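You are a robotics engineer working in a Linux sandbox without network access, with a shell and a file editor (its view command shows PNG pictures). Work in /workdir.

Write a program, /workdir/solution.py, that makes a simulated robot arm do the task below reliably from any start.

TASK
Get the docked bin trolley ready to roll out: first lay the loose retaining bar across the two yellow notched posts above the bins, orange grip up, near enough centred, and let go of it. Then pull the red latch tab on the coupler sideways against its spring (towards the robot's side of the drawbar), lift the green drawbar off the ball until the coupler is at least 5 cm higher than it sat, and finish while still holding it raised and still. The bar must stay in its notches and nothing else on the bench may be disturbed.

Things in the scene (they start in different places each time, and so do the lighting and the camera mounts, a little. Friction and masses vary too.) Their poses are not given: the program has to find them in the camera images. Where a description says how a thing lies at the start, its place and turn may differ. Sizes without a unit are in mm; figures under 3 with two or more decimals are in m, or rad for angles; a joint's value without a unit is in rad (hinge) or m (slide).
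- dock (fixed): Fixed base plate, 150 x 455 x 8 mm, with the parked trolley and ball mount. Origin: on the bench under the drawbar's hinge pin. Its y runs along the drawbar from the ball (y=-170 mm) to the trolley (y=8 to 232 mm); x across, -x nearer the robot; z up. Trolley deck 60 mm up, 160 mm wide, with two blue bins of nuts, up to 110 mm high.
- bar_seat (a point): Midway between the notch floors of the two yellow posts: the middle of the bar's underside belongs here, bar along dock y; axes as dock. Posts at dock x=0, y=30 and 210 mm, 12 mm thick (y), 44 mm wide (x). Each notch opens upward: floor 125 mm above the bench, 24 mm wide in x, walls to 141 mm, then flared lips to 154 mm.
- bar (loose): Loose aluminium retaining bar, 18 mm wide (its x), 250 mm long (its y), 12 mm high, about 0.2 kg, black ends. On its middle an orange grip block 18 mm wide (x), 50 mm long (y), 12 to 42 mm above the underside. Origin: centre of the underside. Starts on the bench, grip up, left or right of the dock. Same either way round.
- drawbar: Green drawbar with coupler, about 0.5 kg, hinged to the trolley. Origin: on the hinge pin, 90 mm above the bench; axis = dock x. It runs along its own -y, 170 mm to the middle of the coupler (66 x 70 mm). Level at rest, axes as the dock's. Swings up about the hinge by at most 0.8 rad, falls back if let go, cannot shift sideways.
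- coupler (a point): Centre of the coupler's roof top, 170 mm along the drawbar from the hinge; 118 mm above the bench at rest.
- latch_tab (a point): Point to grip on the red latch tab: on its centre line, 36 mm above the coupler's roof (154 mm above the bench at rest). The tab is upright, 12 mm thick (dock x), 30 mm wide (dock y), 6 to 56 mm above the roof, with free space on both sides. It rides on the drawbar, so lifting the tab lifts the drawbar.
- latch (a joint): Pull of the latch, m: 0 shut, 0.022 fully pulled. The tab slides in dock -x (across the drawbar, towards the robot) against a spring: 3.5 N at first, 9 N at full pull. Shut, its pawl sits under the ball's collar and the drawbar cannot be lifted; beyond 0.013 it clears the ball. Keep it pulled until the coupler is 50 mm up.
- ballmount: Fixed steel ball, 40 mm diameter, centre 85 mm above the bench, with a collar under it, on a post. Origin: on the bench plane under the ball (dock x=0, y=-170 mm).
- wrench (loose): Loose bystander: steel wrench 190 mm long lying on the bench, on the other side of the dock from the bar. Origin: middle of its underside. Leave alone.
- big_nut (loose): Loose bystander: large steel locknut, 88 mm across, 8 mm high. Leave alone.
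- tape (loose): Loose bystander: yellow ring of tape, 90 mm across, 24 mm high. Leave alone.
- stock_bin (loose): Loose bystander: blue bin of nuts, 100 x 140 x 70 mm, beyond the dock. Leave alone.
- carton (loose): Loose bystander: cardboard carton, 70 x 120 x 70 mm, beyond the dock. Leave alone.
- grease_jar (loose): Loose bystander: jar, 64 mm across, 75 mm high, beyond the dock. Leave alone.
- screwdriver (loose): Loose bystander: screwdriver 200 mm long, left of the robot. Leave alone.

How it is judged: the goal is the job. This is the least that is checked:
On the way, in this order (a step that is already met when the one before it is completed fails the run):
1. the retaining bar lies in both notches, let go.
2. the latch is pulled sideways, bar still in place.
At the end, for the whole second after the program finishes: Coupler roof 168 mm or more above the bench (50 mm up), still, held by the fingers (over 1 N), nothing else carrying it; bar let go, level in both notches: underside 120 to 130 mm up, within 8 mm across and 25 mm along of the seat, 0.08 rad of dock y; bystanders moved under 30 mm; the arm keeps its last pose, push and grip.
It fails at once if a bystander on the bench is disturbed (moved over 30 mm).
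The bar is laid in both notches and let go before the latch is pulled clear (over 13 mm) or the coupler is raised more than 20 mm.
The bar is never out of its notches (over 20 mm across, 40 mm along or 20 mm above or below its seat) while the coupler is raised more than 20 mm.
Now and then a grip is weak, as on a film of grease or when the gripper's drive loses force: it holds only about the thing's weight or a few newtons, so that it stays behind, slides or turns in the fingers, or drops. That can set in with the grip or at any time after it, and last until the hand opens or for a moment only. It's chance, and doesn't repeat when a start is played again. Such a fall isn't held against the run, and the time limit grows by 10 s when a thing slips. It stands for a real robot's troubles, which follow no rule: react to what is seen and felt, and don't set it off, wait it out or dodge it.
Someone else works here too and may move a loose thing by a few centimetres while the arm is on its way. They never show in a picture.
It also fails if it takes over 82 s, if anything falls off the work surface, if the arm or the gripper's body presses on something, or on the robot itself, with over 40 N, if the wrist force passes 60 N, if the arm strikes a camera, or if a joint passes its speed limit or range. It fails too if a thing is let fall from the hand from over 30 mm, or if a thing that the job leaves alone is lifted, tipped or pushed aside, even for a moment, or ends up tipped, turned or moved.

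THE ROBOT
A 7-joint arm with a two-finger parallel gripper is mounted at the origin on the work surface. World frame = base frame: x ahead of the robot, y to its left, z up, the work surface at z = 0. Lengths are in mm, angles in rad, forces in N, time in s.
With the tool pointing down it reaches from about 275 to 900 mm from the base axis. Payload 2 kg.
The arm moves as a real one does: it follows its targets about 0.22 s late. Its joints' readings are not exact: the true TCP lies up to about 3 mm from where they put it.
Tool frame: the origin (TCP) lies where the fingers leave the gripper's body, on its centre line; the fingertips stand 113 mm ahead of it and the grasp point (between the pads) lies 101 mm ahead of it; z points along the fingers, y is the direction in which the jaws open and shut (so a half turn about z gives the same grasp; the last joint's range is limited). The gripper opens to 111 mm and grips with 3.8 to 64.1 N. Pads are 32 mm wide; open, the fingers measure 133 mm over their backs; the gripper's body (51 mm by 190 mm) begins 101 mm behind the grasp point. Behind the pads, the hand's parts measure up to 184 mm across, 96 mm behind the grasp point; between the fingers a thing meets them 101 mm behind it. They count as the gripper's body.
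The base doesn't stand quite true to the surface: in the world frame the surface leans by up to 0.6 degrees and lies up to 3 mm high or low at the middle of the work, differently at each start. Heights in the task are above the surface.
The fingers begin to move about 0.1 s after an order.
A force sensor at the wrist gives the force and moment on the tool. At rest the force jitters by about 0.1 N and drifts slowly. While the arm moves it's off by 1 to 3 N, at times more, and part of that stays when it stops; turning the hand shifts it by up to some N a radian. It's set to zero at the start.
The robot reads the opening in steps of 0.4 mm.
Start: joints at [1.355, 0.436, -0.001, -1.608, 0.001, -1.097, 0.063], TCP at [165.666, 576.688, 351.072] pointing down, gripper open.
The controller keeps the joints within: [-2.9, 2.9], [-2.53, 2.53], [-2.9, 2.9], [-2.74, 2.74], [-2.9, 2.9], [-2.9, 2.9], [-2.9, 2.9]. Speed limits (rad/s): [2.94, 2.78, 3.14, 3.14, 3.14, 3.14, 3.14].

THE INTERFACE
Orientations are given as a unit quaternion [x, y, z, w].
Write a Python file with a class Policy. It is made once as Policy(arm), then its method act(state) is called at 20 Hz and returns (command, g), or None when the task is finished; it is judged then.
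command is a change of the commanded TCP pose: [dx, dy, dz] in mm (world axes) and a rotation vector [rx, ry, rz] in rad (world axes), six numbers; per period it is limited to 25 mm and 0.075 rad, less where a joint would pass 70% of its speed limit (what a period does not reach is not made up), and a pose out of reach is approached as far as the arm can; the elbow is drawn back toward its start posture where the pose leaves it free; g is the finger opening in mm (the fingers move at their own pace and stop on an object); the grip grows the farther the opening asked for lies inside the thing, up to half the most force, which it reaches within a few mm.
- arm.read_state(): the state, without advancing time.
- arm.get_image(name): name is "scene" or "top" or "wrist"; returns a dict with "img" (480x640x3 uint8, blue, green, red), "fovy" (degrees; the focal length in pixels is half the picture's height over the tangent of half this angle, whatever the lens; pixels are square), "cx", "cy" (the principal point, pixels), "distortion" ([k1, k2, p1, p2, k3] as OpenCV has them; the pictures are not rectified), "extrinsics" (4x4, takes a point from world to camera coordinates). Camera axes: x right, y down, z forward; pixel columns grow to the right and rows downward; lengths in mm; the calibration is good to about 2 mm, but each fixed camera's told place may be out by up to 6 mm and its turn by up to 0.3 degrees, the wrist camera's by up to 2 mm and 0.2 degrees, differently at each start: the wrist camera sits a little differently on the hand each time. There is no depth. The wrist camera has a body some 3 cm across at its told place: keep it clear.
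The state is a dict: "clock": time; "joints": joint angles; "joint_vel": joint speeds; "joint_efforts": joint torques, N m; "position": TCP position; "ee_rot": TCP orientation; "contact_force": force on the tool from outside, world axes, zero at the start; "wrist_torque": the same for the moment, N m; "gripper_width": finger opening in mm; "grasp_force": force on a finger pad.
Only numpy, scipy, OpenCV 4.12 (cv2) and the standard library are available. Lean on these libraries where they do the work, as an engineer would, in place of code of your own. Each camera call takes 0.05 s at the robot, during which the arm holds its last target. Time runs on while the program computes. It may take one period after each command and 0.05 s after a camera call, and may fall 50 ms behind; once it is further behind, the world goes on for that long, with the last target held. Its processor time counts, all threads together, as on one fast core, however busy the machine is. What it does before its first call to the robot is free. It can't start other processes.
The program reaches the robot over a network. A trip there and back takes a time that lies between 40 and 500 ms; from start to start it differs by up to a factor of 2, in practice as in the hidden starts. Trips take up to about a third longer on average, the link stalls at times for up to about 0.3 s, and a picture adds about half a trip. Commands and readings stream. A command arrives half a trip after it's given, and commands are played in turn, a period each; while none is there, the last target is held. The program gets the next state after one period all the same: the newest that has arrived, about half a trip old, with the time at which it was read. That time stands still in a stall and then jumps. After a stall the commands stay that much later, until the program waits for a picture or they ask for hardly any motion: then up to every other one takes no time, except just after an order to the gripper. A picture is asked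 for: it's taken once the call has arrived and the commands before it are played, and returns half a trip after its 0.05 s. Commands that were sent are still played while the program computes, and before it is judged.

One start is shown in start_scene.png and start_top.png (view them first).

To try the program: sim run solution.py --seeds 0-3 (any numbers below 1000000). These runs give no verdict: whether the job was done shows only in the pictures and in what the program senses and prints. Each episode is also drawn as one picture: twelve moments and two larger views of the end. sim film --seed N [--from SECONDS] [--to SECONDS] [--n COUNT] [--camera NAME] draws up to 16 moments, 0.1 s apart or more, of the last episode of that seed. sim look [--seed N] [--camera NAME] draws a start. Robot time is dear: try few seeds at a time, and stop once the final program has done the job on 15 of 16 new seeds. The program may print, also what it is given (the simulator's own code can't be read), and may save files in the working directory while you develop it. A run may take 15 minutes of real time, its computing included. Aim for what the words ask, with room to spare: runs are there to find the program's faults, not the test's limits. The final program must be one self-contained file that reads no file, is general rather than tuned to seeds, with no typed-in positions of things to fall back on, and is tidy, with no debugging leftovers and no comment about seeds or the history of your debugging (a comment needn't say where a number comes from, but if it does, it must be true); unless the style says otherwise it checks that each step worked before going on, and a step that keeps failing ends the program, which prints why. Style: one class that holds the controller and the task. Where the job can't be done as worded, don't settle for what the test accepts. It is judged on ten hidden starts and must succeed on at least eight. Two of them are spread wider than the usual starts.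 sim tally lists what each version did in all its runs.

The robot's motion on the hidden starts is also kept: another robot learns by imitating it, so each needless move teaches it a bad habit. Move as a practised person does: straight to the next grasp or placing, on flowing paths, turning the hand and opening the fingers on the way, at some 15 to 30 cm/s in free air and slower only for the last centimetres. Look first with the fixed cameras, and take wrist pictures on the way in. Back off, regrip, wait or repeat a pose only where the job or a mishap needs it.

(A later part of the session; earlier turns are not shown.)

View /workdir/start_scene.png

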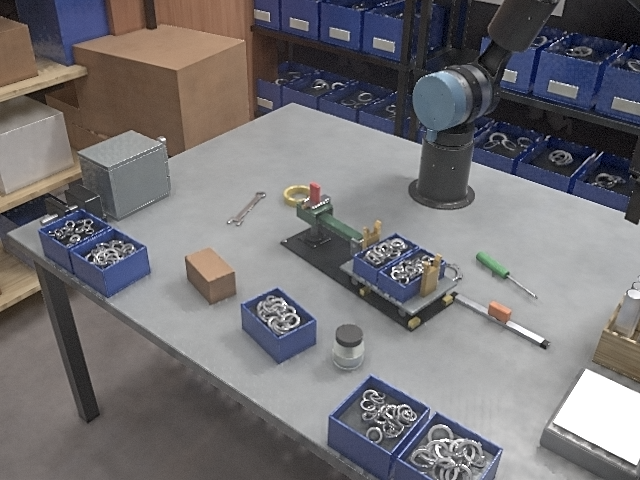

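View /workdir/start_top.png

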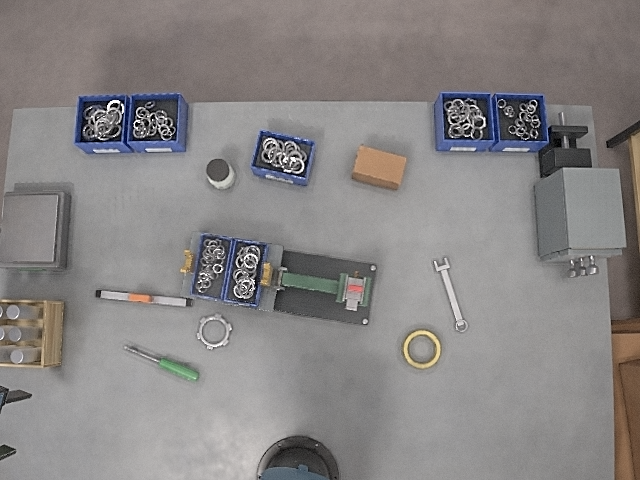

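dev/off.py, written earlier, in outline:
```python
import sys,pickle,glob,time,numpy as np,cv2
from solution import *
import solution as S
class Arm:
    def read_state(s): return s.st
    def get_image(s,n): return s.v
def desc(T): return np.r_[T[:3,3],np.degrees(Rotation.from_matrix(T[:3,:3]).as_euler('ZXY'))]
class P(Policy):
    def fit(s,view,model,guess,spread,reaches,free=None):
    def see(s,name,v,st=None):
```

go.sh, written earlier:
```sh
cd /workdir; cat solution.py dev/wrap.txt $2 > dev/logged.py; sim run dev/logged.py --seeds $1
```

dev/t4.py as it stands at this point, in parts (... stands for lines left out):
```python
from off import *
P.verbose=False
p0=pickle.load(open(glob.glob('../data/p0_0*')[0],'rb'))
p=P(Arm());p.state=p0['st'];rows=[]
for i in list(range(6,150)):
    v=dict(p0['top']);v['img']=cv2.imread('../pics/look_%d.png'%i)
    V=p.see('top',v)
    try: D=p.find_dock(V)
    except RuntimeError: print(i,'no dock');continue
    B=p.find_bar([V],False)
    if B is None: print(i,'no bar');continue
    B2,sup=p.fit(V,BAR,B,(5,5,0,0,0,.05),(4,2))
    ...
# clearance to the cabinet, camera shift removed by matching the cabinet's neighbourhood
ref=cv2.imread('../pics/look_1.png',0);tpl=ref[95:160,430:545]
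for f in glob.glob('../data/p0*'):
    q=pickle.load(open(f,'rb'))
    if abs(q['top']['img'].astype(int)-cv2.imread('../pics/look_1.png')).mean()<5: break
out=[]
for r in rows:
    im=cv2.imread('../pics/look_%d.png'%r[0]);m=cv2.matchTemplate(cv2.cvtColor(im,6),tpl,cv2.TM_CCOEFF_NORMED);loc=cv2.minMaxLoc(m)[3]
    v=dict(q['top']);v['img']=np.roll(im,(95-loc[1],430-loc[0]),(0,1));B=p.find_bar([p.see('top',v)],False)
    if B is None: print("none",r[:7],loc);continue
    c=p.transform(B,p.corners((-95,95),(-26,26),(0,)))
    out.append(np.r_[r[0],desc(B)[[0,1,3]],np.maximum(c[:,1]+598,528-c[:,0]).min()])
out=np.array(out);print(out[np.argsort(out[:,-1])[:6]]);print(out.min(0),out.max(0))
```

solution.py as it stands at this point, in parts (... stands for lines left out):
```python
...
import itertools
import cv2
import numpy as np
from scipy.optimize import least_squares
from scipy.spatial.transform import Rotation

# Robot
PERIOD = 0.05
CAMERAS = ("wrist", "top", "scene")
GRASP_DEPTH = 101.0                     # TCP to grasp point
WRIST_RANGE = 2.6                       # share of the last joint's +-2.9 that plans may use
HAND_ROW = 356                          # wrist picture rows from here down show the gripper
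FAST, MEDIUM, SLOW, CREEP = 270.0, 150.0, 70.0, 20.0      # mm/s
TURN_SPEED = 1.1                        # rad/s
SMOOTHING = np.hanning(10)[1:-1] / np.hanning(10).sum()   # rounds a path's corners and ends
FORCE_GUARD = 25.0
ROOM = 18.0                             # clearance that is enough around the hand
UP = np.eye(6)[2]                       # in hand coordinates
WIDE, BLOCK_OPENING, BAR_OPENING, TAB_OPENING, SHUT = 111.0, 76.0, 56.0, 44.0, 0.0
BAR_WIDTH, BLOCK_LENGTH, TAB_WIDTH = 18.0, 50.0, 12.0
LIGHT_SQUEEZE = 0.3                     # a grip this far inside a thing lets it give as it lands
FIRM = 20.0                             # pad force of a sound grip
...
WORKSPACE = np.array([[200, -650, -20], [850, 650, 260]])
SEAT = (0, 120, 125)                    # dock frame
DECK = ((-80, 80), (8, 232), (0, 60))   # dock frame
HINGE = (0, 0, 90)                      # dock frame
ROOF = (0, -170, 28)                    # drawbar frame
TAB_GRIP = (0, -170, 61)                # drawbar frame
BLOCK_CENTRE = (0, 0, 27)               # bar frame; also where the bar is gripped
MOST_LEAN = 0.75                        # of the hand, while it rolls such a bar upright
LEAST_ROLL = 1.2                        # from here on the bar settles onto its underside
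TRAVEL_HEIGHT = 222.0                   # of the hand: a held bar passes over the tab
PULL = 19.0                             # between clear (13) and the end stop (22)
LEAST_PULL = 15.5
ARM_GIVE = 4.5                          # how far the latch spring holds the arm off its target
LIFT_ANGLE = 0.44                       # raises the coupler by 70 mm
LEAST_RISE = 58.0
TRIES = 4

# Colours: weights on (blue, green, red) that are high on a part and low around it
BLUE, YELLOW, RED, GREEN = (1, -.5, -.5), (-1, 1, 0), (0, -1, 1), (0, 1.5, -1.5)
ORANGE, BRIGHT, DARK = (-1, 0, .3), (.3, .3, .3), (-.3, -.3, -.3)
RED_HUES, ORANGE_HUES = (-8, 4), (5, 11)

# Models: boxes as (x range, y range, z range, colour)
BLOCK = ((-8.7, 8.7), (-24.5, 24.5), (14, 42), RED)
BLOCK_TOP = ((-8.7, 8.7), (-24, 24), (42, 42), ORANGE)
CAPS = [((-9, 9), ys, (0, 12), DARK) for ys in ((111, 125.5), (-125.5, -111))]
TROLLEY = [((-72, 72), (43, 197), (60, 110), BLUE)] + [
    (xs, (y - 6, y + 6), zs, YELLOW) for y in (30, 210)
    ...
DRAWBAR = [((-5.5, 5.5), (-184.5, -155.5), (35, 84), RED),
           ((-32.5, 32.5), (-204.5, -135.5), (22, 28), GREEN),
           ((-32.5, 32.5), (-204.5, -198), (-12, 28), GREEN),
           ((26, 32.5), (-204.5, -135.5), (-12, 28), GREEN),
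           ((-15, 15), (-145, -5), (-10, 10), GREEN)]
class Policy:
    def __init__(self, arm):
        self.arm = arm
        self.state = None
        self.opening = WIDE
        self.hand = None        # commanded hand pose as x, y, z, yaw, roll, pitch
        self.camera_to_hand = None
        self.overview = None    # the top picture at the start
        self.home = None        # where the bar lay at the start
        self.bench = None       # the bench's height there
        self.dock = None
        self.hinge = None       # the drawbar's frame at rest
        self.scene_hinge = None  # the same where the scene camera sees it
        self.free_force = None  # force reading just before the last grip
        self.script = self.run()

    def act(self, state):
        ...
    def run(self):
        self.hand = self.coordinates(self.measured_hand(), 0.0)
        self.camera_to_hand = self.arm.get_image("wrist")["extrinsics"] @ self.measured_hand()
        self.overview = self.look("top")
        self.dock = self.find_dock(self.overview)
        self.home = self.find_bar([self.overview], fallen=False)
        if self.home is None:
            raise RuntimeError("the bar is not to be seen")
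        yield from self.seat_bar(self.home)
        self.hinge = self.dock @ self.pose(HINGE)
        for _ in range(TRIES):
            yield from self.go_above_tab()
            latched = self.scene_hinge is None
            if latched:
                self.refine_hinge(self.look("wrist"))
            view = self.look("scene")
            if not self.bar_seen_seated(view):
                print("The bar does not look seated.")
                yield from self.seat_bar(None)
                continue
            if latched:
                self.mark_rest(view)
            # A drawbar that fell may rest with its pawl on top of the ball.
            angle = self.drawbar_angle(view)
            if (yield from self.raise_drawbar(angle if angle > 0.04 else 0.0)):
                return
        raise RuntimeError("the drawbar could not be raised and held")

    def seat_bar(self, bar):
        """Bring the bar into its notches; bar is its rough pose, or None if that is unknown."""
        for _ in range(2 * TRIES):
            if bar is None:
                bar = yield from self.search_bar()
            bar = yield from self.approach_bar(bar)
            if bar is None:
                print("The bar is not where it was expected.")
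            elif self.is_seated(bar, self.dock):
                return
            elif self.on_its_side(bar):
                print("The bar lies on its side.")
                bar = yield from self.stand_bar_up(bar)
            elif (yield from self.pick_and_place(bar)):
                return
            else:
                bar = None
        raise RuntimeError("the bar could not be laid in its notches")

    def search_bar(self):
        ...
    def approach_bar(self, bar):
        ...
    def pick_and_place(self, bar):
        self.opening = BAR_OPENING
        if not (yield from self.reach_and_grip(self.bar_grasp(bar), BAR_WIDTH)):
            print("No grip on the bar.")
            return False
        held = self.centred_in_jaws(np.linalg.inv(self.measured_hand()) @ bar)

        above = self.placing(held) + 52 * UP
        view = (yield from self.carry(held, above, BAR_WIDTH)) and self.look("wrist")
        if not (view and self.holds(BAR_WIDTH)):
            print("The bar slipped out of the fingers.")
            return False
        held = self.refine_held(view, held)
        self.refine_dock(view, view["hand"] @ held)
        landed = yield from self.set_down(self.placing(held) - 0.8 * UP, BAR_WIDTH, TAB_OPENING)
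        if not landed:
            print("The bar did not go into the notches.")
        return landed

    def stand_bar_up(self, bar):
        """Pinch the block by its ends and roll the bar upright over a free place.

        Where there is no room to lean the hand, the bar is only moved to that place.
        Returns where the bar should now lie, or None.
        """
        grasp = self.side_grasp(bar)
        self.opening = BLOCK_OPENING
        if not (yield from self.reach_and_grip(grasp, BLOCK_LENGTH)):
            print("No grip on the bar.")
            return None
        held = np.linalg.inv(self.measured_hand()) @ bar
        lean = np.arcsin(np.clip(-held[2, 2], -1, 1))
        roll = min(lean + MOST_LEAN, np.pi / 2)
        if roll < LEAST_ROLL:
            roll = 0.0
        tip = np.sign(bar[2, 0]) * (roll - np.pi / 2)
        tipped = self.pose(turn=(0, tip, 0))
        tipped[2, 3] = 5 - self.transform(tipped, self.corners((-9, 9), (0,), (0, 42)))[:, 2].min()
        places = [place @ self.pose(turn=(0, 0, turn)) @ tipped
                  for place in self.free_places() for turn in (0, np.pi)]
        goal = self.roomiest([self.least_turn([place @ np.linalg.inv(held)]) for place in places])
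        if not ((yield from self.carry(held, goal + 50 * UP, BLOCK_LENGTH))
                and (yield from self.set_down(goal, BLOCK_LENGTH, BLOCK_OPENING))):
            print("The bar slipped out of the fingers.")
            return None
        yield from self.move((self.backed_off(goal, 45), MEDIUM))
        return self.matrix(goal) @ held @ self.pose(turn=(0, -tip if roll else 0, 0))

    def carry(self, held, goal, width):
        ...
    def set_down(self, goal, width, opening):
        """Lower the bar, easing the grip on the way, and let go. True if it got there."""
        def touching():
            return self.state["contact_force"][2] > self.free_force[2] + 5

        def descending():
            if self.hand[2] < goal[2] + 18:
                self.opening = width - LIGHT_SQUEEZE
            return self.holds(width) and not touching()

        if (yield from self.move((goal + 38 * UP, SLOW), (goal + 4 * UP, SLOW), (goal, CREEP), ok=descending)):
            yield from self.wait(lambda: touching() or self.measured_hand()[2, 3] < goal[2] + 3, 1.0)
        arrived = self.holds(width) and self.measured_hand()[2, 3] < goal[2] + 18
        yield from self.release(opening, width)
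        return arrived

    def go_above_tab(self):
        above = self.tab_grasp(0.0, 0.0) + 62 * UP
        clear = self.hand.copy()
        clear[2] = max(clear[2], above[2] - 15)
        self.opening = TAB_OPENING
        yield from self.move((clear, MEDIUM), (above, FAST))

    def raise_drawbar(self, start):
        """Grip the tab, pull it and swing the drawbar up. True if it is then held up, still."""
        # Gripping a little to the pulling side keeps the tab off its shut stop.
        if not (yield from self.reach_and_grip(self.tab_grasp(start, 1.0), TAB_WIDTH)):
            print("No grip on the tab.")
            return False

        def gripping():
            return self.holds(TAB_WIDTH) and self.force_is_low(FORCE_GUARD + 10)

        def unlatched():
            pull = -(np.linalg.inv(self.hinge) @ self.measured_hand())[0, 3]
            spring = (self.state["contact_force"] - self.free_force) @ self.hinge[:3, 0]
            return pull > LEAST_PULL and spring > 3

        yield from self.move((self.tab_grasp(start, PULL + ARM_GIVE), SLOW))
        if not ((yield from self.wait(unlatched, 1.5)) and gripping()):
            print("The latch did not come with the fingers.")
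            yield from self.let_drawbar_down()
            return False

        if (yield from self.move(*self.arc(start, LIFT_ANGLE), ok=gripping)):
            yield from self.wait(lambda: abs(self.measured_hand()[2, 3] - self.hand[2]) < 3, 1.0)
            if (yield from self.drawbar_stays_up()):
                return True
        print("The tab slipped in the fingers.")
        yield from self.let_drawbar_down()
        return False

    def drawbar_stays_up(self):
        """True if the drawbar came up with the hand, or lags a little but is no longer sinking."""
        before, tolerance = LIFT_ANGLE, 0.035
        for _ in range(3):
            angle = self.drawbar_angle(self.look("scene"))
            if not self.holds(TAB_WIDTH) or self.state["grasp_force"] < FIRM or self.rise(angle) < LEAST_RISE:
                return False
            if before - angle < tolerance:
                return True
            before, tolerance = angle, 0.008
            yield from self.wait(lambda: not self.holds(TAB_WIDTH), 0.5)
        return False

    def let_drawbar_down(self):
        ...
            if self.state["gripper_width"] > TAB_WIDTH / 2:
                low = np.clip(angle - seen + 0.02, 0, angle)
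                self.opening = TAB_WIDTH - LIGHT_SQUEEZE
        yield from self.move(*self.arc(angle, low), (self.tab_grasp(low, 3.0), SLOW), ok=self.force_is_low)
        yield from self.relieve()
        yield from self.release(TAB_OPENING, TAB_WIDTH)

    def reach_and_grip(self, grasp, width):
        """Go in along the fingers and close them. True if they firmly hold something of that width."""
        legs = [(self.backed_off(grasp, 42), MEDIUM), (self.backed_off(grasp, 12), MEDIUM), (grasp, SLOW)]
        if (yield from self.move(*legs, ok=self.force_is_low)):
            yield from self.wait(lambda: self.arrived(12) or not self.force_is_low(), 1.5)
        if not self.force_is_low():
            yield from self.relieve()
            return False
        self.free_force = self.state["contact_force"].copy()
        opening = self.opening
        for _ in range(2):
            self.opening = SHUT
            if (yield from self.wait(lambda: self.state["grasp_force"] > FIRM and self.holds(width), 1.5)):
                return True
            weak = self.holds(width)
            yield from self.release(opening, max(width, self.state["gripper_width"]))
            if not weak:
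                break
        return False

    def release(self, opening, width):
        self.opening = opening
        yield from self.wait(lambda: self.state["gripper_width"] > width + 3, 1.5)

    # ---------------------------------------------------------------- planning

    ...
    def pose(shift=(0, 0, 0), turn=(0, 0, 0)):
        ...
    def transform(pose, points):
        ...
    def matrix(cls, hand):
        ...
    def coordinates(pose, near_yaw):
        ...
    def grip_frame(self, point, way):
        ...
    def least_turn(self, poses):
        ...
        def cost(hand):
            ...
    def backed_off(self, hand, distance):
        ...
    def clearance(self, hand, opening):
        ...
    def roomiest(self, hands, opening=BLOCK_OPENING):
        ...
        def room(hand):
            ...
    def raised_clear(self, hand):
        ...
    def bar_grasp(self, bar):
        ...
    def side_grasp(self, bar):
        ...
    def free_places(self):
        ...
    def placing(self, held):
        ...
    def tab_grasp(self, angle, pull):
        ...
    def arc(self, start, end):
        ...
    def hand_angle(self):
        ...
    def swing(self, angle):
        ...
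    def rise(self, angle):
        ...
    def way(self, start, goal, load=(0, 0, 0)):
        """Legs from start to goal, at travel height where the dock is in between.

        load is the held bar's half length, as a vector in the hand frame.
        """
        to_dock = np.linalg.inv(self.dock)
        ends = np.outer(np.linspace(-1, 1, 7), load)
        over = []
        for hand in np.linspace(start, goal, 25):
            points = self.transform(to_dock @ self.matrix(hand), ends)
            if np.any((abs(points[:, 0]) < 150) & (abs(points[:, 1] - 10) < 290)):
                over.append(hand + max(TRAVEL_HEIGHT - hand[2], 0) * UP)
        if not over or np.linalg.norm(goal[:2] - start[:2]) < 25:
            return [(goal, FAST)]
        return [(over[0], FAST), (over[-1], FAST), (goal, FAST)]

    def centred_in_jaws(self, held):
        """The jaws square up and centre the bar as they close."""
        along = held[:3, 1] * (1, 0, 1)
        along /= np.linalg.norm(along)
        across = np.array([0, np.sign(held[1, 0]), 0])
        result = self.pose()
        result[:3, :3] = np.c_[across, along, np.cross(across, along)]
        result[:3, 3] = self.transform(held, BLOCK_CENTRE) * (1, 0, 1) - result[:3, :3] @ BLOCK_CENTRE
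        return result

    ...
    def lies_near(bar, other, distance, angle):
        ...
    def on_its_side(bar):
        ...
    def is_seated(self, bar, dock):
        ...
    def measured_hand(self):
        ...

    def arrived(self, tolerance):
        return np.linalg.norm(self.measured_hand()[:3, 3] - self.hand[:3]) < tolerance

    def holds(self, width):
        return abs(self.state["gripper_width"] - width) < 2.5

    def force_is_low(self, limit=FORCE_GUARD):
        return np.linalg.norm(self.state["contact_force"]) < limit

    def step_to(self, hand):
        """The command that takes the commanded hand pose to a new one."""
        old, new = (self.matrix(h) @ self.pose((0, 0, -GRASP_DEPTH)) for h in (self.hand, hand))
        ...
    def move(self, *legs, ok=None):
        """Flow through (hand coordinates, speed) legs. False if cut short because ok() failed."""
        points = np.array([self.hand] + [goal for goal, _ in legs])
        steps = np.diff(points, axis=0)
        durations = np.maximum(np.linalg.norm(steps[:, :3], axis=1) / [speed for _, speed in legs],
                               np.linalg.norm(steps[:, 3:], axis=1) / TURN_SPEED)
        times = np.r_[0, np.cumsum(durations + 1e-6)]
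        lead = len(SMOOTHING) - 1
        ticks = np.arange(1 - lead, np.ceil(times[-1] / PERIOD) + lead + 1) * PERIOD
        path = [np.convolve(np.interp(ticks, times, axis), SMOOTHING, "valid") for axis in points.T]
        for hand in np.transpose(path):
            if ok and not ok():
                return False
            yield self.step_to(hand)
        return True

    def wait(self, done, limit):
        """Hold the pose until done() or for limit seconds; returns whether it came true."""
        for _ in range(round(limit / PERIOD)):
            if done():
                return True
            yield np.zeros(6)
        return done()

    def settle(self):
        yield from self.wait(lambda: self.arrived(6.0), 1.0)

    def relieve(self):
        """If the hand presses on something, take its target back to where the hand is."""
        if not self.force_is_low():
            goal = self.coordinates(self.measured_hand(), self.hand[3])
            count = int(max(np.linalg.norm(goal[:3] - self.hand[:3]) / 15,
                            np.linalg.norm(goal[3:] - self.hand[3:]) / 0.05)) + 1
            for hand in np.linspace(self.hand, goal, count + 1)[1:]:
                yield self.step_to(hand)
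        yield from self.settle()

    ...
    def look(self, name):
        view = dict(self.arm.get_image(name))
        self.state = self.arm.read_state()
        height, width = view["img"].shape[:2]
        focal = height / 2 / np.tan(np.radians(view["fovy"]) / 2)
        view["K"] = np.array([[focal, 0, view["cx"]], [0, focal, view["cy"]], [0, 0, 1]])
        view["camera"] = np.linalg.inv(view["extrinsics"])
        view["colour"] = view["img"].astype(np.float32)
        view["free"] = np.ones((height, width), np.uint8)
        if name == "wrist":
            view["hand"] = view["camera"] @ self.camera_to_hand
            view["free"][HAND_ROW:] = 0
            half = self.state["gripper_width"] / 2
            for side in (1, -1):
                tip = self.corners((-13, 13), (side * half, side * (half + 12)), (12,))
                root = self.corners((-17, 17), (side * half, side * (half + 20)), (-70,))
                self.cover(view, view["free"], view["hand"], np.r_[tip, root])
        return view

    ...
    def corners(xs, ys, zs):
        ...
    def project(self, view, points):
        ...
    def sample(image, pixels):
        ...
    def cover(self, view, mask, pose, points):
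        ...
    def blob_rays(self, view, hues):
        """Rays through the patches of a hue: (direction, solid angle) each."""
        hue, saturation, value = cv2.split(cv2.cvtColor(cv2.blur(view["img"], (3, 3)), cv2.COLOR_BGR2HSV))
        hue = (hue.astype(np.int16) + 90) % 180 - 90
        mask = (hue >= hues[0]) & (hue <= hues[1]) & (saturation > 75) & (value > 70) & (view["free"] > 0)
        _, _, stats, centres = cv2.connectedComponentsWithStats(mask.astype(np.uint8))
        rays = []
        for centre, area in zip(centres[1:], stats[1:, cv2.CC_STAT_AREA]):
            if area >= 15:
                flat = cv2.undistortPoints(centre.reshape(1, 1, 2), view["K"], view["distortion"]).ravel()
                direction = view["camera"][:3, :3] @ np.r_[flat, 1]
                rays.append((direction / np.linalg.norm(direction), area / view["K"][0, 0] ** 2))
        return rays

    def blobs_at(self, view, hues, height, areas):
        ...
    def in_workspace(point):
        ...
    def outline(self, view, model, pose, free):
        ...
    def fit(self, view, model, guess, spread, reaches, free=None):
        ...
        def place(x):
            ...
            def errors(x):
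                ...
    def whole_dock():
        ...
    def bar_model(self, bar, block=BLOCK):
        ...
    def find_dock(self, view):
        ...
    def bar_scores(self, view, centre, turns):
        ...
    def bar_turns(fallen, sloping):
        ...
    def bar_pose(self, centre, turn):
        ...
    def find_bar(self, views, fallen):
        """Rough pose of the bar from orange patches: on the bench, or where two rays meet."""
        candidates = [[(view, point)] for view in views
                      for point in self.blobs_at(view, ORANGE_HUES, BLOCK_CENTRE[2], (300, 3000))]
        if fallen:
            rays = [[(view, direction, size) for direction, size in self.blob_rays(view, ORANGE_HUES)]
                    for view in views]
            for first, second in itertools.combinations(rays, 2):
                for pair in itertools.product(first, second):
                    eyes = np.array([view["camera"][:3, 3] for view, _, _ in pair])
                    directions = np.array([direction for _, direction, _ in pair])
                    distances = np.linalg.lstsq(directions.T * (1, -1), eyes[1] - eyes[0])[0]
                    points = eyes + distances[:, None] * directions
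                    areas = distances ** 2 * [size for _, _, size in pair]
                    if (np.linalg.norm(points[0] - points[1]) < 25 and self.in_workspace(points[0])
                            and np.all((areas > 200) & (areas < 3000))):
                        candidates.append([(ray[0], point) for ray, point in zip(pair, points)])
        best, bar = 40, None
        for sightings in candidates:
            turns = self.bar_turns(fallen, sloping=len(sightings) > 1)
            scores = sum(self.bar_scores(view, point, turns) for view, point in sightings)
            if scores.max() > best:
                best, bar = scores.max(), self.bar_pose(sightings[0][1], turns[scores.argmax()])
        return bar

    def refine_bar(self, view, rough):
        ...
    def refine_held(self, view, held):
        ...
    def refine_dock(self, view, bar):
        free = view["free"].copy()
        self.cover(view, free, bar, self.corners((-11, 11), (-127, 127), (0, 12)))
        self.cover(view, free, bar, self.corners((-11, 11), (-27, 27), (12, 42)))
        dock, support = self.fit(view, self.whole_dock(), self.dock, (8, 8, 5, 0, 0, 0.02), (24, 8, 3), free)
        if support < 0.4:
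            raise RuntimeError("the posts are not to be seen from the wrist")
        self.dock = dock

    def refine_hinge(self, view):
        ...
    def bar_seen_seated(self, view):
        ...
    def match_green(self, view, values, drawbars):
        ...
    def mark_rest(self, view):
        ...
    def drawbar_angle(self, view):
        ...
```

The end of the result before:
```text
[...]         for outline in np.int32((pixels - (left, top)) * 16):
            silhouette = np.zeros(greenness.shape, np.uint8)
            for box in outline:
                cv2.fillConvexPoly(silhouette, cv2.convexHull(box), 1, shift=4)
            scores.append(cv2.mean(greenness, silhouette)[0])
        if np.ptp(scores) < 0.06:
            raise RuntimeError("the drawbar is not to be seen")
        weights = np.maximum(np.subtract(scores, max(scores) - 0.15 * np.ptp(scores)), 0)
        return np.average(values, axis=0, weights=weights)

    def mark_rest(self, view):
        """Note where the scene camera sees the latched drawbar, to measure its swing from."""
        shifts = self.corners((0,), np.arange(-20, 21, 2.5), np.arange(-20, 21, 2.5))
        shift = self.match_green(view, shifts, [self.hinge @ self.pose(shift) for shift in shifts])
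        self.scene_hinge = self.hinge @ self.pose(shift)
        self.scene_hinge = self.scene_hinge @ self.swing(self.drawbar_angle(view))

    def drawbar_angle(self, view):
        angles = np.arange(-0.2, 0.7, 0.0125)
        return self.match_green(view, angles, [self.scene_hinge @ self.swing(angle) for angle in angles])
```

```bash
cd /workdir/dev; cat > t12.py <<'E'
from off import *
P.verbose=False
for f,t in (('r_1799217982_347',4.8),('r_1799217958_14',4.7),('r_1799218114_342',4.2),('r_1799217338_728',2.5),('r_1799217312_462',2.0)):
    d=pickle.load(open('../data/%s.pkl'%f,'rb'));b=[x for x in d['fits'] if x[1]=='refine_bar'][0][4]
    T=[l[0]['clock'] for l in d['log']];Pz=np.array([l[0]['position']-[0,0,101]-b[:3,3] for l in d['log']]);v=np.array([np.interp(t,T,Pz[:,k]) for k in range(3)])
    h=np.linalg.inv(d['pics'][1][1]['extrinsics'])@d['c2h'];print(f,v,np.linalg.norm(v).round(),'at picture',np.linalg.norm(h[:3,3]-b[:3,3]).round())
rng=np.random.default_rng(0);res={}
for f in sorted(glob.glob('../data/r_*'))[2:]:
    d=pickle.load(open(f,'rb'));p=P(Arm());p.camera_to_hand=d['c2h']
    J=np.array([l[0]['joints'] for l in d['log']]);V=np.array([l[0]['joint_vel'] for l in d['log']])
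    if len(J)>480:print(f[-12:-4],J.min(0),J.max(0),abs(V).max(0))
    F=[x for x in d['fits'] if x[1]=='refine_dock']
    if not F:continue
    i,_,m,g,T,sup=F[0];V=p.see(*d['pics'][i][:3]);bar=[x for x in d['fits'] if x[0]==i][0][4]
    free=V['free'].copy();p.cover(V,free,bar,p.corners((-11,11),(-127,127),(0,12)));p.cover(V,free,bar,p.corners((-11,11),(-27,27),(12,42)))
    for k in range(8):
        a=rng.uniform(0,6.3);G=T@p.pose((18*np.cos(a),18*np.sin(a),rng.uniform(-8,8)),(0,0,rng.uniform(-.02,.02)))
        for R in ((24,8,3),(34,14,6,3)):
            T2,s=p.fit(V,p.whole_dock(),G,(8,8,5,0,0,.02),R,free);res.setdefault(R,[]).append(np.r_[abs((np.linalg.inv(T@p.pose(SEAT))@T2@p.pose(SEAT))[:3,3]),s])
for R,e in res.items():e=np.array(e);print(R,(e[:,:3].max(1)>1.5).mean(),np.percentile(e,[5,50,95,100],axis=0))
E
python3 t12.py
```

```text
r_1799217982_347 [-50.55  78.59 186.95] 209.0 at picture 127.0
r_1799217958_14 [-15.33 119.69 178.38] 215.0 at picture 128.0
r_1799218114_342 [-34.59 200.91 209.59] 292.0 at picture 133.0
r_1799217338_728 [-130.25   79.14  161.11] 222.0 at picture 126.0
r_1799217312_462 [-200.95  109.92  191.46] 299.0 at picture 124.0
7450_248 [-0.74 -0.04 -0.49 -2.25 -0.21 -1.1  -1.29] [ 1.36  0.69  0.34 -1.61  0.3  -0.54  1.77] [0.84 0.39 0.39 0.45 0.19 0.57 1.08]
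7777_224 [-1.55  0.11 -0.49 -2.12 -0.36 -1.92 -2.24] [ 1.36  1.24  0.43 -0.85  0.84 -0.42  2.  ] [1.55 0.83 1.06 1.18 1.16 1.45 2.03]
7781_752 [-1.06  0.13 -0.51 -2.14 -0.54 -1.48 -0.38] [ 1.36  1.06  0.35 -1.35  0.41 -0.6   2.44] [0.93 0.72 0.71 0.73 0.72 0.92 1.61]
7803_248 [-1.44  0.16 -0.49 -2.25 -0.4  -2.05 -2.31] [ 1.36  1.32  0.55 -0.53  0.57 -0.54  1.57] [1.04 0.84 0.61 1.12 0.96 1.09 1.85]
7969_352 [-0.17  0.4  -0.81 -1.94 -0.36 -2.09 -1.48] [ 1.57  1.29  0.18 -0.65  0.39  0.08  2.17] [1.39 0.91 1.41 1.38 0.65 1.5  1.47]
7982_347 [-0.97  0.19 -0.52 -2.06 -0.59 -1.12 -0.03] [ 1.36  1.04  0.39 -1.55  0.55 -0.45  2.37] [1.1  0.6  0.97 0.61 0.75 0.87 1.74]
8121_410 [-0.3   0.44 -0.22 -1.69 -0.38 -1.14 -1.71] [ 1.36  0.84  0.08 -1.37  0.07 -0.82  0.06] [0.58 0.27 0.31 0.32 0.49 0.46 0.98]
(24, 8, 3) 0.034722222222222224 [[ 0.    0.    0.01  0.78]
 [ 0.01  0.02  0.1   0.89]
 [ 0.03  0.14  0.29  0.94]
 [ 0.88 24.08  5.34  0.95]]
(34, 14, 6, 3) 0.0 [[0.   0.   0.02 0.8 ]
 [0.01 0.01 0.09 0.9 ]
 [0.02 0.06 0.26 0.94]
 [0.04 0.08 0.31 0.96]]
```

```bash
cd /workdir; python3 - <<'E'
exec(open('dev/ed.py').read())
rep("(24, 8, 3), free)","(34, 14, 6, 3), free)")
rep("TURN_SPEED = 1.1                        # rad/s","TURN_SPEEDS = (1.1, 0.6, 0.6)           # rad/s in yaw, roll and pitch\nLEAST_RADIUS = 330.0                    # paths stay this far from the base axis")
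rep("np.linalg.norm(steps[:, 3:], axis=1) / TURN_SPEED)","np.linalg.norm(steps[:, 3:] / TURN_SPEEDS, axis=1))")
rep("# share of the last joint's +-2.9 that plans may use","# how much of the last joint's +-2.9 plans may use")
rep("# of the hand, while it rolls such a bar upright","# of the hand, while it rolls a fallen bar upright")
between("        if not over or np.linalg","    def centred_in_jaws",'''        short = np.linalg.norm(goal[:2] - start[:2]) < 25
        corners = [start, goal] if short or not over else [start, over[0], over[-1], goal]
        path = np.vstack([np.linspace(a, b, 9)[1:] for a, b in zip(corners, corners[1:])])
        least = min(LEAST_RADIUS, np.linalg.norm(start[:2]), np.linalg.norm(goal[:2]))
        path[:, :2] *= np.maximum(least / np.linalg.norm(path[:, :2], axis=1, keepdims=True), 1)
        return [(hand, FAST) for hand in path]

''')
between("        self.hinge = self.dock @ self.pose(HINGE)\n        for _","    def seat_bar",'''        self.hinge = self.dock @ self.pose(HINGE)
        for _ in range(TRIES):
            start = yield from self.grip_tab()
            if start is not None and (yield from self.raise_drawbar(start)):
                return
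        raise RuntimeError("the drawbar could not be raised and held")

''')
between("    def go_above_tab","        def gripping",'''    def grip_tab(self):
        """Grip the tab, with the bar seen in its seat. Returns the drawbar's angle, or None."""
        above = self.tab_grasp(0.0, 0.0) + 62 * UP
        clear = self.hand + max(above[2] - 15 - self.hand[2], 0) * UP
        self.opening = TAB_OPENING
        yield from self.move((clear, MEDIUM), (above, FAST))
        angle = 0.0
        if self.scene_hinge is None:
            self.refine_hinge(self.look("wrist"))
        else:
            # A drawbar that fell may rest with its pawl on top of the ball.
            angle = max(self.drawbar_angle(self.look("scene")), 0.0)

        # Gripping a little to the pulling side keeps the tab off its shut stop.
        if not (yield from self.reach(self.tab_grasp(angle, 1.0))):
            return None
        self.opening = SHUT
        yield np.zeros(6)
        view = self.look("scene")       # taken while the fingers close
        if self.scene_hinge is None:
            self.mark_rest(view)
        if not self.bar_seen_seated(view):
            print("The bar does not look seated.")
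            yield from self.release(TAB_OPENING, TAB_WIDTH)
            yield from self.seat_bar(None)
            return None
        return angle if (yield from self.grip(TAB_WIDTH, TAB_OPENING)) else None

    def raise_drawbar(self, start):
        """Pull the gripped tab and swing the drawbar up. True if it is then held up, still."""
''')
rep("            return self.holds(TAB_WIDTH) and self.force_is_low(FORCE_GUARD + 10)","            return self.holds_firmly(TAB_WIDTH) and self.force_is_low(FORCE_GUARD + 10)")
rep('''not self.holds(TAB_WIDTH) or self.state["grasp_force"] < FIRM or''','''not self.holds_firmly(TAB_WIDTH) or''')
rep("self.hand[2]) < 3, 1.0)","self.hand[2]) < 3, 1.5)")
rep("self.wait(unlatched, 1.5)","self.wait(unlatched, 2.0)")
between("    def reach_and_grip","    def release(",'''    def reach(self, grasp):
        """Go in along the fingers. False if the hand meets something."""
        legs = [(self.backed_off(grasp, 42), MEDIUM), (self.backed_off(grasp, 12), MEDIUM), (grasp, SLOW)]
        if (yield from self.move(*legs, ok=self.force_is_low)):
            yield from self.wait(lambda: self.arrived(12) or not self.force_is_low(), 1.5)
        if not self.force_is_low():
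            print("The hand met something on its way in.")
            yield from self.relieve()
            return False
        self.free_force = self.state["contact_force"].copy()
        return True

    def grip(self, width, opening):
        """Close the fingers, anew if the grip is weak. True if they firmly hold that width."""
        for _ in range(2):
            self.opening = SHUT
            if (yield from self.wait(lambda: self.holds_firmly(width), 1.8)):
                return True
            weak = self.holds(width)
            print("The grip is weak." if weak else "The fingers missed.")
            yield from self.release(opening, max(width, self.state["gripper_width"]))
            if not weak:
                break
        return False

''')
rep('''        if not (yield from self.reach_and_grip(self.bar_grasp(bar), BAR_WIDTH)):
            print("No grip on the bar.")
''','''        if not ((yield from self.reach(self.bar_grasp(bar))) and (yield from self.grip(BAR_WIDTH, BAR_OPENING))):
''')
rep('''        grasp = self.side_grasp(bar)
        self.opening = BLOCK_OPENING
        if not (yield from self.reach_and_grip(grasp, BLOCK_LENGTH)):
            print("No grip on the bar.")
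''','''        self.opening = BLOCK_OPENING
        if not ((yield from self.reach(self.side_grasp(bar))) and (yield from self.grip(BLOCK_LENGTH, BLOCK_OPENING))):
''')
rep('''        if not ((yield from self.carry(held, goal + 50 * UP, BLOCK_LENGTH))
                and (yield from self.set_down(goal, BLOCK_LENGTH, BLOCK_OPENING))):
            print("The bar slipped out of the fingers.")
            return None
        yield from self.move((self.backed_off(goal, 45), MEDIUM))
        return self.matrix(goal) @ held @ self.pose(turn=(0, -tip if roll else 0, 0))
''','''        if not (yield from self.carry(held, goal + 50 * UP, BLOCK_LENGTH)):
            print("The bar slipped out of the fingers.")
            return None
        yield from self.settle()
        landed = yield from self.set_down(goal, BLOCK_LENGTH, BLOCK_OPENING)
        yield from self.move((self.backed_off(self.hand, 45), MEDIUM))
        return self.matrix(goal) @ held @ self.pose(turn=(0, -tip if roll else 0, 0)) if landed else None
''')
rep('''        def touching():
            return self.state["contact_force"][2] > self.free_force[2] + 5
''','''        hanging = self.state["contact_force"][2]

        def low(height):
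            return self.measured_hand()[2, 3] < goal[2] + height

        def touching():
            return self.state["contact_force"][2] > hanging + (8 if low(20) else 18)
''')
rep("touching() or self.measured_hand()[2, 3] < goal[2] + 3, 1.0)","touching() or low(3), 1.5)")
rep("self.holds(width) and self.measured_hand()[2, 3] < goal[2] + 18","self.holds(width) and low(18)")
rep('''    def force_is_low''','''    def holds_firmly(self, width):
        return self.holds(width) and self.state["grasp_force"] > FIRM

    def force_is_low''')
between("    def settle","    def relieve",'''    def settle(self):
        """Let the free hand arrive; if it stays short, the controller cut a command, so follow it."""
        if not (yield from self.wait(lambda: self.arrived(3.0), 2.0)) and self.force_is_low(8):
            self.hand = self.coordinates(self.measured_hand(), self.hand[3])

''')
rep('''                yield self.step_to(hand)
        yield from self.settle()
''','''                yield self.step_to(hand)
        yield from self.wait(lambda: self.arrived(6.0), 1.5)
''')
rep('''        self.hinge = None       # the drawbar's frame at rest
        self.scene_hinge = None  # the same where the scene camera sees it
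''','''        self.hinge = None       # the drawbar's frame at rest
        self.scene_hinge = None  # the same, where the scene camera sees it
''')
save()
E
sed -i 's/  print(.%5.1f #/  if who!="<genexpr>": print(\x27%5.1f #/' dev/wrap.txt; grep -n genexpr dev/wrap.txt; bash dev/go.sh 20-27 > dev/out.txt; grep -v "find_dock\|bar_seen\|drawn" dev/out.txt
```

```text
26:        if who!="<genexpr>": print('%5.1f #%d %-16s'%(s.state['clock'],view['i'],who),_desc(T),'d',_desc(np.linalg.inv(guess)@T),'sup %.2f'%sup)
seed 20: ran (27.58 s, 0.1 s of it while the program computed)
  peaks (forces smoothed over 0.04 s; joint_speed as a share of its limit): {'wrist_N': 16.55, 'joint_speed': 0.29}; upsets: ['bar was moved 26 mm at 4.9 s']
  printed:
      5.9 #1 refine_bar       [ 419.5 -513.7   -0.8   97.9    0.     0. ] d [-1.3 -1.5 -0.8  2.8  0.   0. ] sup 0.78
    The bar slipped out of the fingers.
     11.5 #5 refine_bar       [ 419.9 -514.4   -0.5   97.8    0.     0. ] d [-0.6 -1.5 -0.5  2.7  0.   0. ] sup 0.87
     17.3 #6 refine_held      [477.1 123.9 185.7 179.9  -0.1   0.1] d [ 0.2 -1.3  0.  -0.   0.  -0. ] sup 0.88
     17.3 #6 refine_dock      [484.6  14.8  -3.8   0.7   0.    0. ] d [ 4.2  4.5 -3.8 -0.2  0.   0. ] sup 0.80
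     18.9 release F [-3.5  0.9 -1.2] grip 11.2 lag [0.  0.4 2.5]
     21.5 #7 refine_hinge     [482.3  12.   87.8   0.7   0.    0. ] d [-2.3 -2.8  1.6 -0.1  0.   0. ] sup 0.51
       angle -1.6
     25.7 up F [  9.2 -11.4   0.5] pull 19.0
       angle 25.3
    end 25.7 /workdir/data/r_1799218425_362.pkl
seed 21: ran (16.26 s)
  peaks (forces smoothed over 0.04 s; joint_speed as a share of its limit): {'wrist_N': 16.01, 'joint_speed': 0.28}
  printed:
      2.8 #1 refine_bar       [585.9 421.7  -4.4  40.2   0.    0. ] d [ 0.6  0.2 -4.4 -1.1  0.   0. ] sup 0.94
      6.9 #2 refine_held      [527.6 205.1 185.9   7.6  -0.   -0.1] d [ 0.2  1.3 -0.   0.   0.   0. ] sup 0.75
      6.9 #2 refine_dock      [534.5  69.7  -2.2   6.    0.    0. ] d [-3.8 -6.3 -2.2 -0.1  0.   0. ] sup 0.98
      8.5 release F [ 1.4 -1.  -2.8] grip 11.8 lag [-0.1  0.1  2.5]
     11.0 #3 refine_hinge     [534.1  67.9  89.5   6.1   0.    0. ] d [-0.6 -1.7  1.7  0.   0.   0. ] sup 0.85
       angle -1.1
     14.6 up F [ 9.8 -8.7  2.8] pull 18.7
       angle 24.4
    end 14.6 /workdir/data/r_1799218402_279.pkl
seed 22: ran (27.47 s, 0.39 s of it while the program computed)
  peaks (forces smoothed over 0.04 s; joint_speed as a share of its limit): {'wrist_N': 1.49, 'joint_speed': 0.31}
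  printed:
    The bar is not where it was expected.
    The bar is not where it was expected.
    The bar is not where it was expected.
    The bar is not where it was expected.
    The bar is not where it was expected.
    The bar is not where it was expected.
    The bar is not where it was expected.
    The bar is not where it was expected.
    Giving up: the bar could not be laid in its notches
    end 25.8 /workdir/data/r_1799218418_923.pkl
seed 23: ran (17.1 s)
  peaks (forces smoothed over 0.04 s; joint_speed as a share of its limit): {'wrist_N': 14.79, 'joint_speed': 0.2}; upsets: ['bar was moved 27 mm at 1.5 s']
  printed:
      2.5 #1 refine_bar       [526.6 491.3  -1.8  76.5   0.    0. ] d [-1.2 -1.  -1.8 -1.4  0.   0. ] sup 0.96
      7.0 #2 refine_held      [641.  106.4 187.5  -9.5  -0.   -0.2] d [-0.4  0.1  0.   0.   0.   0. ] sup 0.96
      7.0 #2 refine_dock      [618.3 -14.8   0.6 -11.1   0.    0. ] d [-1.2  2.6  0.6  0.6  0.   0. ] sup 0.83
      8.6 release F [-2.3  1.3 -2. ] grip 11.2 lag [-0.  -0.1  1.7]
     11.3 #3 refine_hinge     [619.1 -13.2  90.4 -11.1   0.    0. ] d [ 0.5  1.7 -0.2 -0.   0.   0. ] sup 0.70
       angle -3.0
     15.3 up F [  7.3 -10.4   0.9] pull 20.3
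       angle 26.3
    end 15.3 /workdir/data/r_1799218402_834.pkl
seed 24: ran (20.86 s, 0.06 s of it while the program computed)
  peaks (forces smoothed over 0.04 s; joint_speed as a share of its limit): {'wrist_N': 17.54, 'joint_speed': 0.43}; upsets: ['bar was moved 35 mm at 4.6 s']
  printed:
      5.4 #1 refine_bar       [ 545.  -438.9   -6.    97.3    0.     0. ] d [ 0.4 -0.9 -6.  -1.2  0.   0. ] sup 0.94
     11.1 #2 refine_held      [400.2 156.2 188.3  11.1   0.1  -0.3] d [ 1.5 -0.5  0.  -0.   0.   0. ] sup 0.89
     11.1 #2 refine_dock      [422.7  36.   -2.2   8.7   0.    0. ] d [  7.3 -12.8  -2.2  -0.2   0.    0. ] sup 0.82
     12.7 release F [ 1.  -1.2 -2. ] grip 11.2 lag [-0.   0.2  2.8]
     15.2 #3 refine_hinge     [421.5  36.1  87.4   8.7   0.    0. ] d [-1.2  0.2 -0.3 -0.   0.   0. ] sup 0.64
       angle -1.3
     19.1 up F [  9.5 -11.7   6.9] pull 18.2
       angle 24.2
    end 19.1 /workdir/data/r_1799218432_506.pkl
seed 25: ran (18.05 s)
  peaks (forces smoothed over 0.04 s; joint_speed as a share of its limit): {'wrist_N': 14.63, 'joint_speed': 0.41}
  printed:
      3.3 #1 refine_bar       [558.4 334.7  -5.   70.1   0.    0. ] d [ 0.1  0.2 -5.  -1.   0.   0. ] sup 0.92
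      8.2 #2 refine_held      [531.6 -10.9 184.5  -1.7  -0.   -0. ] d [-1.6  1.2  0.   0.   0.  -0. ] sup 0.76
      8.2 #2 refine_dock      [ 529.2 -141.3   -3.4   -4.     0.     0. ] d [ 4.6 -1.  -3.4 -0.4  0.   0. ] sup 0.98
      9.7 release F [-1.  -0.3 -1.9] grip 11.2 lag [-0.  -0.   2.2]
     12.3 #3 refine_hinge     [ 529.4 -143.2   88.2   -3.9    0.     0. ] d [ 0.4 -1.9  1.6  0.1  0.   0. ] sup 0.70
       angle -1.8
     16.2 up F [  7.  -10.9   4.5] pull 19.0
       angle 25.1
    end 16.2 /workdir/data/r_1799218428_1.pkl
seed 26: ran (21.13 s)
  peaks (forces smoothed over 0.04 s; joint_speed as a share of its limit): {'wrist_N': 16.19, 'joint_speed': 0.37}
  printed:
      5.3 #1 refine_bar       [ 462.7 -332.2   -4.6   60.4    0.     0. ] d [-0.2 -2.2 -4.6  1.9  0.   0. ] sup 0.84
     10.7 #2 refine_held      [455.5 142.3 187.6   7.7   0.   -0.2] d [0.3 0.5 0.  0.  0.  0. ] sup 0.91
     10.7 #2 refine_dock      [475.9  32.3  -6.5   6.    0.    0. ] d [ 8.7 -1.4 -6.5 -0.   0.   0. ] sup 0.95
     12.4 release F [-0.  -0.4 -1.8] grip 11.2 lag [-0.1 -0.1  2.4]
     15.0 #3 refine_hinge     [475.9  30.   84.4   6.    0.    0. ] d [-0.3 -2.3  0.8  0.   0.   0. ] sup 0.69
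       angle -1.4
     19.2 up F [ 10.9 -10.1   1.3] pull 19.3
       angle 23.3
    end 19.2 /workdir/data/r_1799218448_536.pkl
seed 27: ran (18.08 s, 0.06 s of it while the program computed)
  peaks (forces smoothed over 0.04 s; joint_speed as a share of its limit): {'wrist_N': 17.61, 'joint_speed': 0.25}; upsets: ['bar was moved 32 mm at 1.9 s']
  printed:
      2.9 #1 refine_bar       [389.2 304.7  -2.1   6.7   0.    0. ] d [ 1.2  1.8 -2.1  2.1  0.   0. ] sup 0.98
      7.5 #2 refine_held      [595.1 203.8 184.6  -4.8   0.   -0. ] d [ 1.1  1.6  0.  -0.   0.   0. ] sup 0.80
      7.5 #2 refine_dock      [589.7  81.8  -1.6  -5.    0.    0. ] d [-1.5  1.7 -1.6  0.1  0.   0. ] sup 0.77
      9.2 release F [-0.   0.4 -1.5] grip 11.4 lag [ 0.  -0.   2.3]
     12.1 #3 refine_hinge     [589.   80.2  89.5  -5.    0.    0. ] d [-0.6 -1.6  1.2 -0.   0.   0. ] sup 0.86
       angle -2.0
     16.2 up F [ 6.6 -9.9  3.8] pull 20.0
       angle 25.8
    end 16.2 /workdir/data/r_1799218449_800.pkl
8 run
```

```bash
cd /workdir/dev; cat > t13.py <<'E'
from off import *
d=pickle.load(open('../data/r_1799218418_923.pkl','rb'));print(desc(d['dock']))
sheet([x[1]['img'] for x in d['pics'][:6]],'../pics/z.png',3,1)
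print(d['log'][d['pics'][1][3]][1])
seen=set()
for f in sorted(glob.glob('../data/r_*')):
    if f[-7:] in seen:continue
    seen.add(f[-7:])
    d=pickle.load(open(f,'rb'));p=P(Arm());p.camera_to_hand=d['c2h']
    F=[x for x in d['fits'] if x[1]=='refine_bar']
    V=p.see(*d['pics'][1][:3]);
    u=p.project(V,p.transform(F[0][4],[(0,0,42)]))[0].astype(int) if F else (280,265)
    h=cv2.cvtColor(V['img'],cv2.COLOR_BGR2HSV)[u[1]-20:u[1]+20,u[0]-6:u[0]+6].reshape(-1,3);print(f[-12:-4],np.percentile(h,[10,50,90],axis=0).T.ravel())
E
python3 t13.py
```

View /workdir/pics/z.png

```text
[ 616.72 -133.55   -0.      5.95    0.      0.  ]
[427.45 319.64 112.19   0.35   0.     0.  ]
6907_953 [ 10.  10.  10. 141. 143. 146. 204. 206. 207.]
7089_728 [ 11.  11.  12. 148. 150. 151. 199. 201. 203.]
7312_462 [ 10.  10.  11. 142. 147. 150. 175. 178. 180.]
7314_708 [ 11.  11.  11. 141. 144. 146. 172. 187. 190.]
7420_752 [  9.   9.   9. 136. 142. 144. 184. 187. 189.]
17421_14 [ 11.  11.  11. 147. 149. 151. 184. 187. 189.]
7444_224 [  9.   9.   9. 140. 144. 147. 186. 188. 190.]
7450_248 [ 11.  12.  12. 142. 146. 151. 187. 189. 191.]
7954_401 [  9.   9.   9. 135. 138. 144. 174. 177. 179.]
7969_352 [ 10.   10.   10.  148.  150.  151.1 198.  199.  201. ]
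7982_347 [ 11.   11.   12.  154.  159.  163.  116.  126.  149.1]
8111_342 [ 10.  10.  10. 145. 147. 149. 174. 176. 178.]
8121_410 [ 11.  11.  11. 137. 140. 143. 194. 196. 197.]
8402_279 [ 10.  11.  11. 139. 143. 146. 188. 191. 193.]
8402_834 [  9.   9.   9. 135. 141. 145. 189. 191. 193.]
8418_923 [ 10. 102. 108.   7.  14. 137. 107. 114. 149.]
8425_362 [ 11.   11.   11.  117.9 122.  126.  197.  199.  202. ]
218428_1 [  9.   9.   9. 128. 131. 133. 195. 199. 202.]
8432_506 [ 10.  11.  11. 140. 143. 145. 148. 153. 171.]
8448_536 [ 11.  11.  12. 132. 138. 143. 194. 196. 198.]
8449_800 [ 10.  10.  10. 139. 140. 142. 203. 207. 212.]
```

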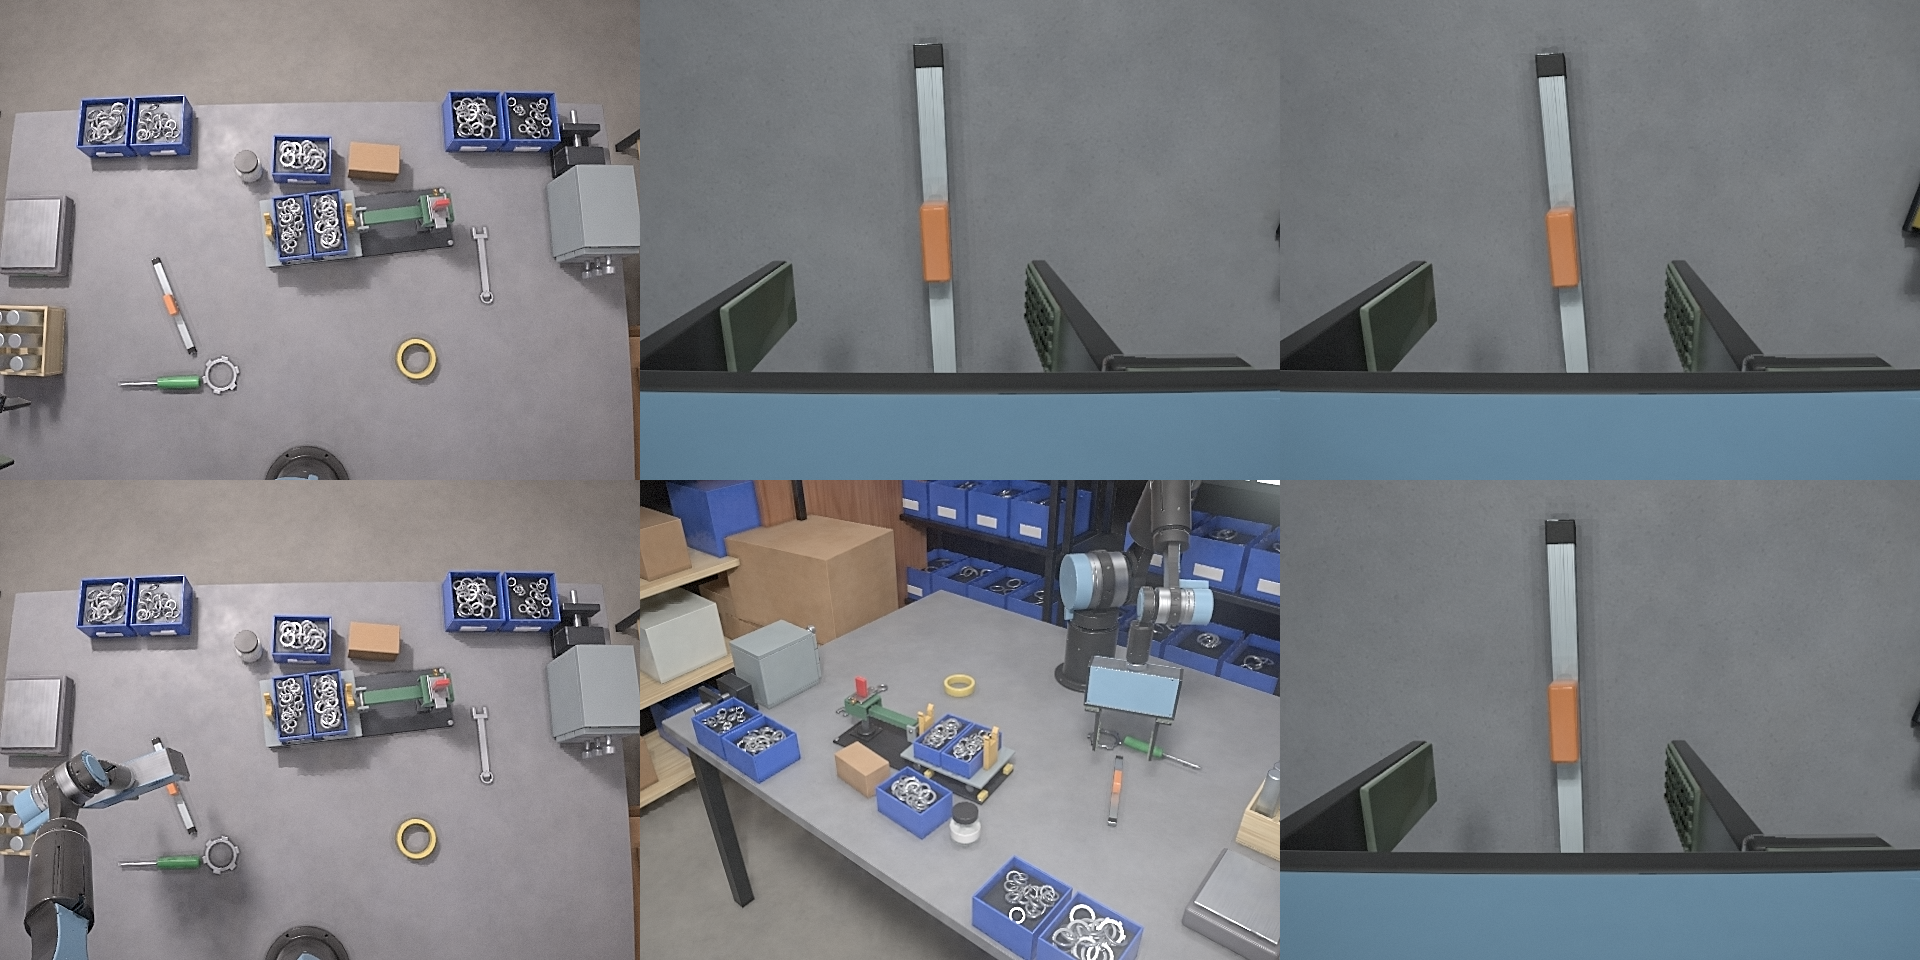

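```bash
cd /workdir; python3 - <<'E'
exec(open('dev/ed.py').read())
rep("RED_HUES, ORANGE_HUES = (-8, 4), (5, 11)",'RED_HUES = (-10, 4)\nORANGE_HUES = {"top": (4, 12), "scene": (4, 13), "wrist": (5, 16)}')
rep('view = dict(self.arm.get_image(name))','view = dict(self.arm.get_image(name), orange=ORANGE_HUES[name])')
s=s.replace("(view, ORANGE_HUES","(view, view[\"orange\"]")
rep("(saturation > 75) & (value > 70)","(saturation > 70) & (value > 55)")
save()
E
cd dev; cat > t14.py <<'E'
from off import *
P.verbose=False
p0=pickle.load(open(glob.glob('../data/p0_0*')[0],'rb'));rng=np.random.default_rng(1)
def tint(im,k):
    g=rng.uniform(.95,1.05,3)*rng.uniform(.7,1.15) if k else 1
    return np.clip(im*g,0,255).astype(np.uint8)
p=P(Arm());p.state=p0['st'];bad=0
for i in range(6,150):
  for k in range(3):
    v=dict(p0['top']);v['img']=tint(cv2.imread('../pics/look_%d.png'%i),k);V=p.see('top',v)
    try: D=p.find_dock(V)
    except RuntimeError: print(i,k,'no dock');continue
    B=p.find_bar([V],False)
    if B is None: print(i,k,'no bar');continue
    if k==0:
        D0,B0=D,B;s=p.fit(V,p.bar_model(B),B,(5,5,0,0,0,.05),(4,2))[1]
        if s<.6:print(i,'low',s)
    elif not p.lies_near(B,B0,8,.2) or not p.lies_near(D,D0,4,.02):print(i,k,'differs',desc(B),desc(B0),desc(D)-desc(D0))
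seen=set();E=[]
for f in sorted(glob.glob('../data/r_*'))[::-1]:
    if f[-7:] in seen:continue
    seen.add(f[-7:]);d=pickle.load(open(f,'rb'));p=P(Arm());p.camera_to_hand=d['c2h']
    V=p.see(*d['pics'][0][:3]);D=p.find_dock(V);B=p.find_bar([V],False)
    for k in range(5):
        n,v,st,_=d['pics'][1];v=dict(v,img=tint(v['img'],k));p.dock=D;b=p.refine_bar(p.see(n,v,st),B)
        if b is None:print(f,k,'none');continue
        if k==0:b0=b
        E.append(abs(b-b0)[:3,3].max())
        for i,who,m,g,T,sup in d['fits']:
            n,v,st,_=d['pics'][i];v=dict(v,img=tint(v['img'],k))
            if who=='refine_dock':
                p.dock=g;p.refine_dock(p.see(n,v,st),[x for x in d['fits'] if x[0]==i][0][4]);E.append(abs(p.dock-T)[:3,3].max())
                if E[-1]>1:print(f,k,'dock',E[-1])
            if who=='refine_hinge':p.dock=d['dock'];p.refine_hinge(p.see(n,v,st))
            if who=='bar_seen_seated' and len(m)==4:
                p.dock=d['dock']
                if not p.bar_seen_seated(p.see(n,v,st)):print(f,k,'not seated')
print(np.percentile(E,[50,95,100]))
E
python3 t14.py
```

```text
33 2 no bar
75 1 no bar
93 1 differs [631.01 305.52   0.   121.47   0.     0.  ] [633.68 309.54   0.   165.01   0.     0.  ] [ 0.03  0.06  0.   -0.01  0.    0.  ]
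93 2 differs [333.65 638.12   0.   121.47   0.     0.  ] [633.68 309.54   0.   165.01   0.     0.  ] [ 0.14  0.34  0.   -0.08  0.    0.  ]
102 1 no bar
../data/r_1799218449_800.pkl 2 dock 1.4143011022568313
[0.04 0.32 1.41]
```

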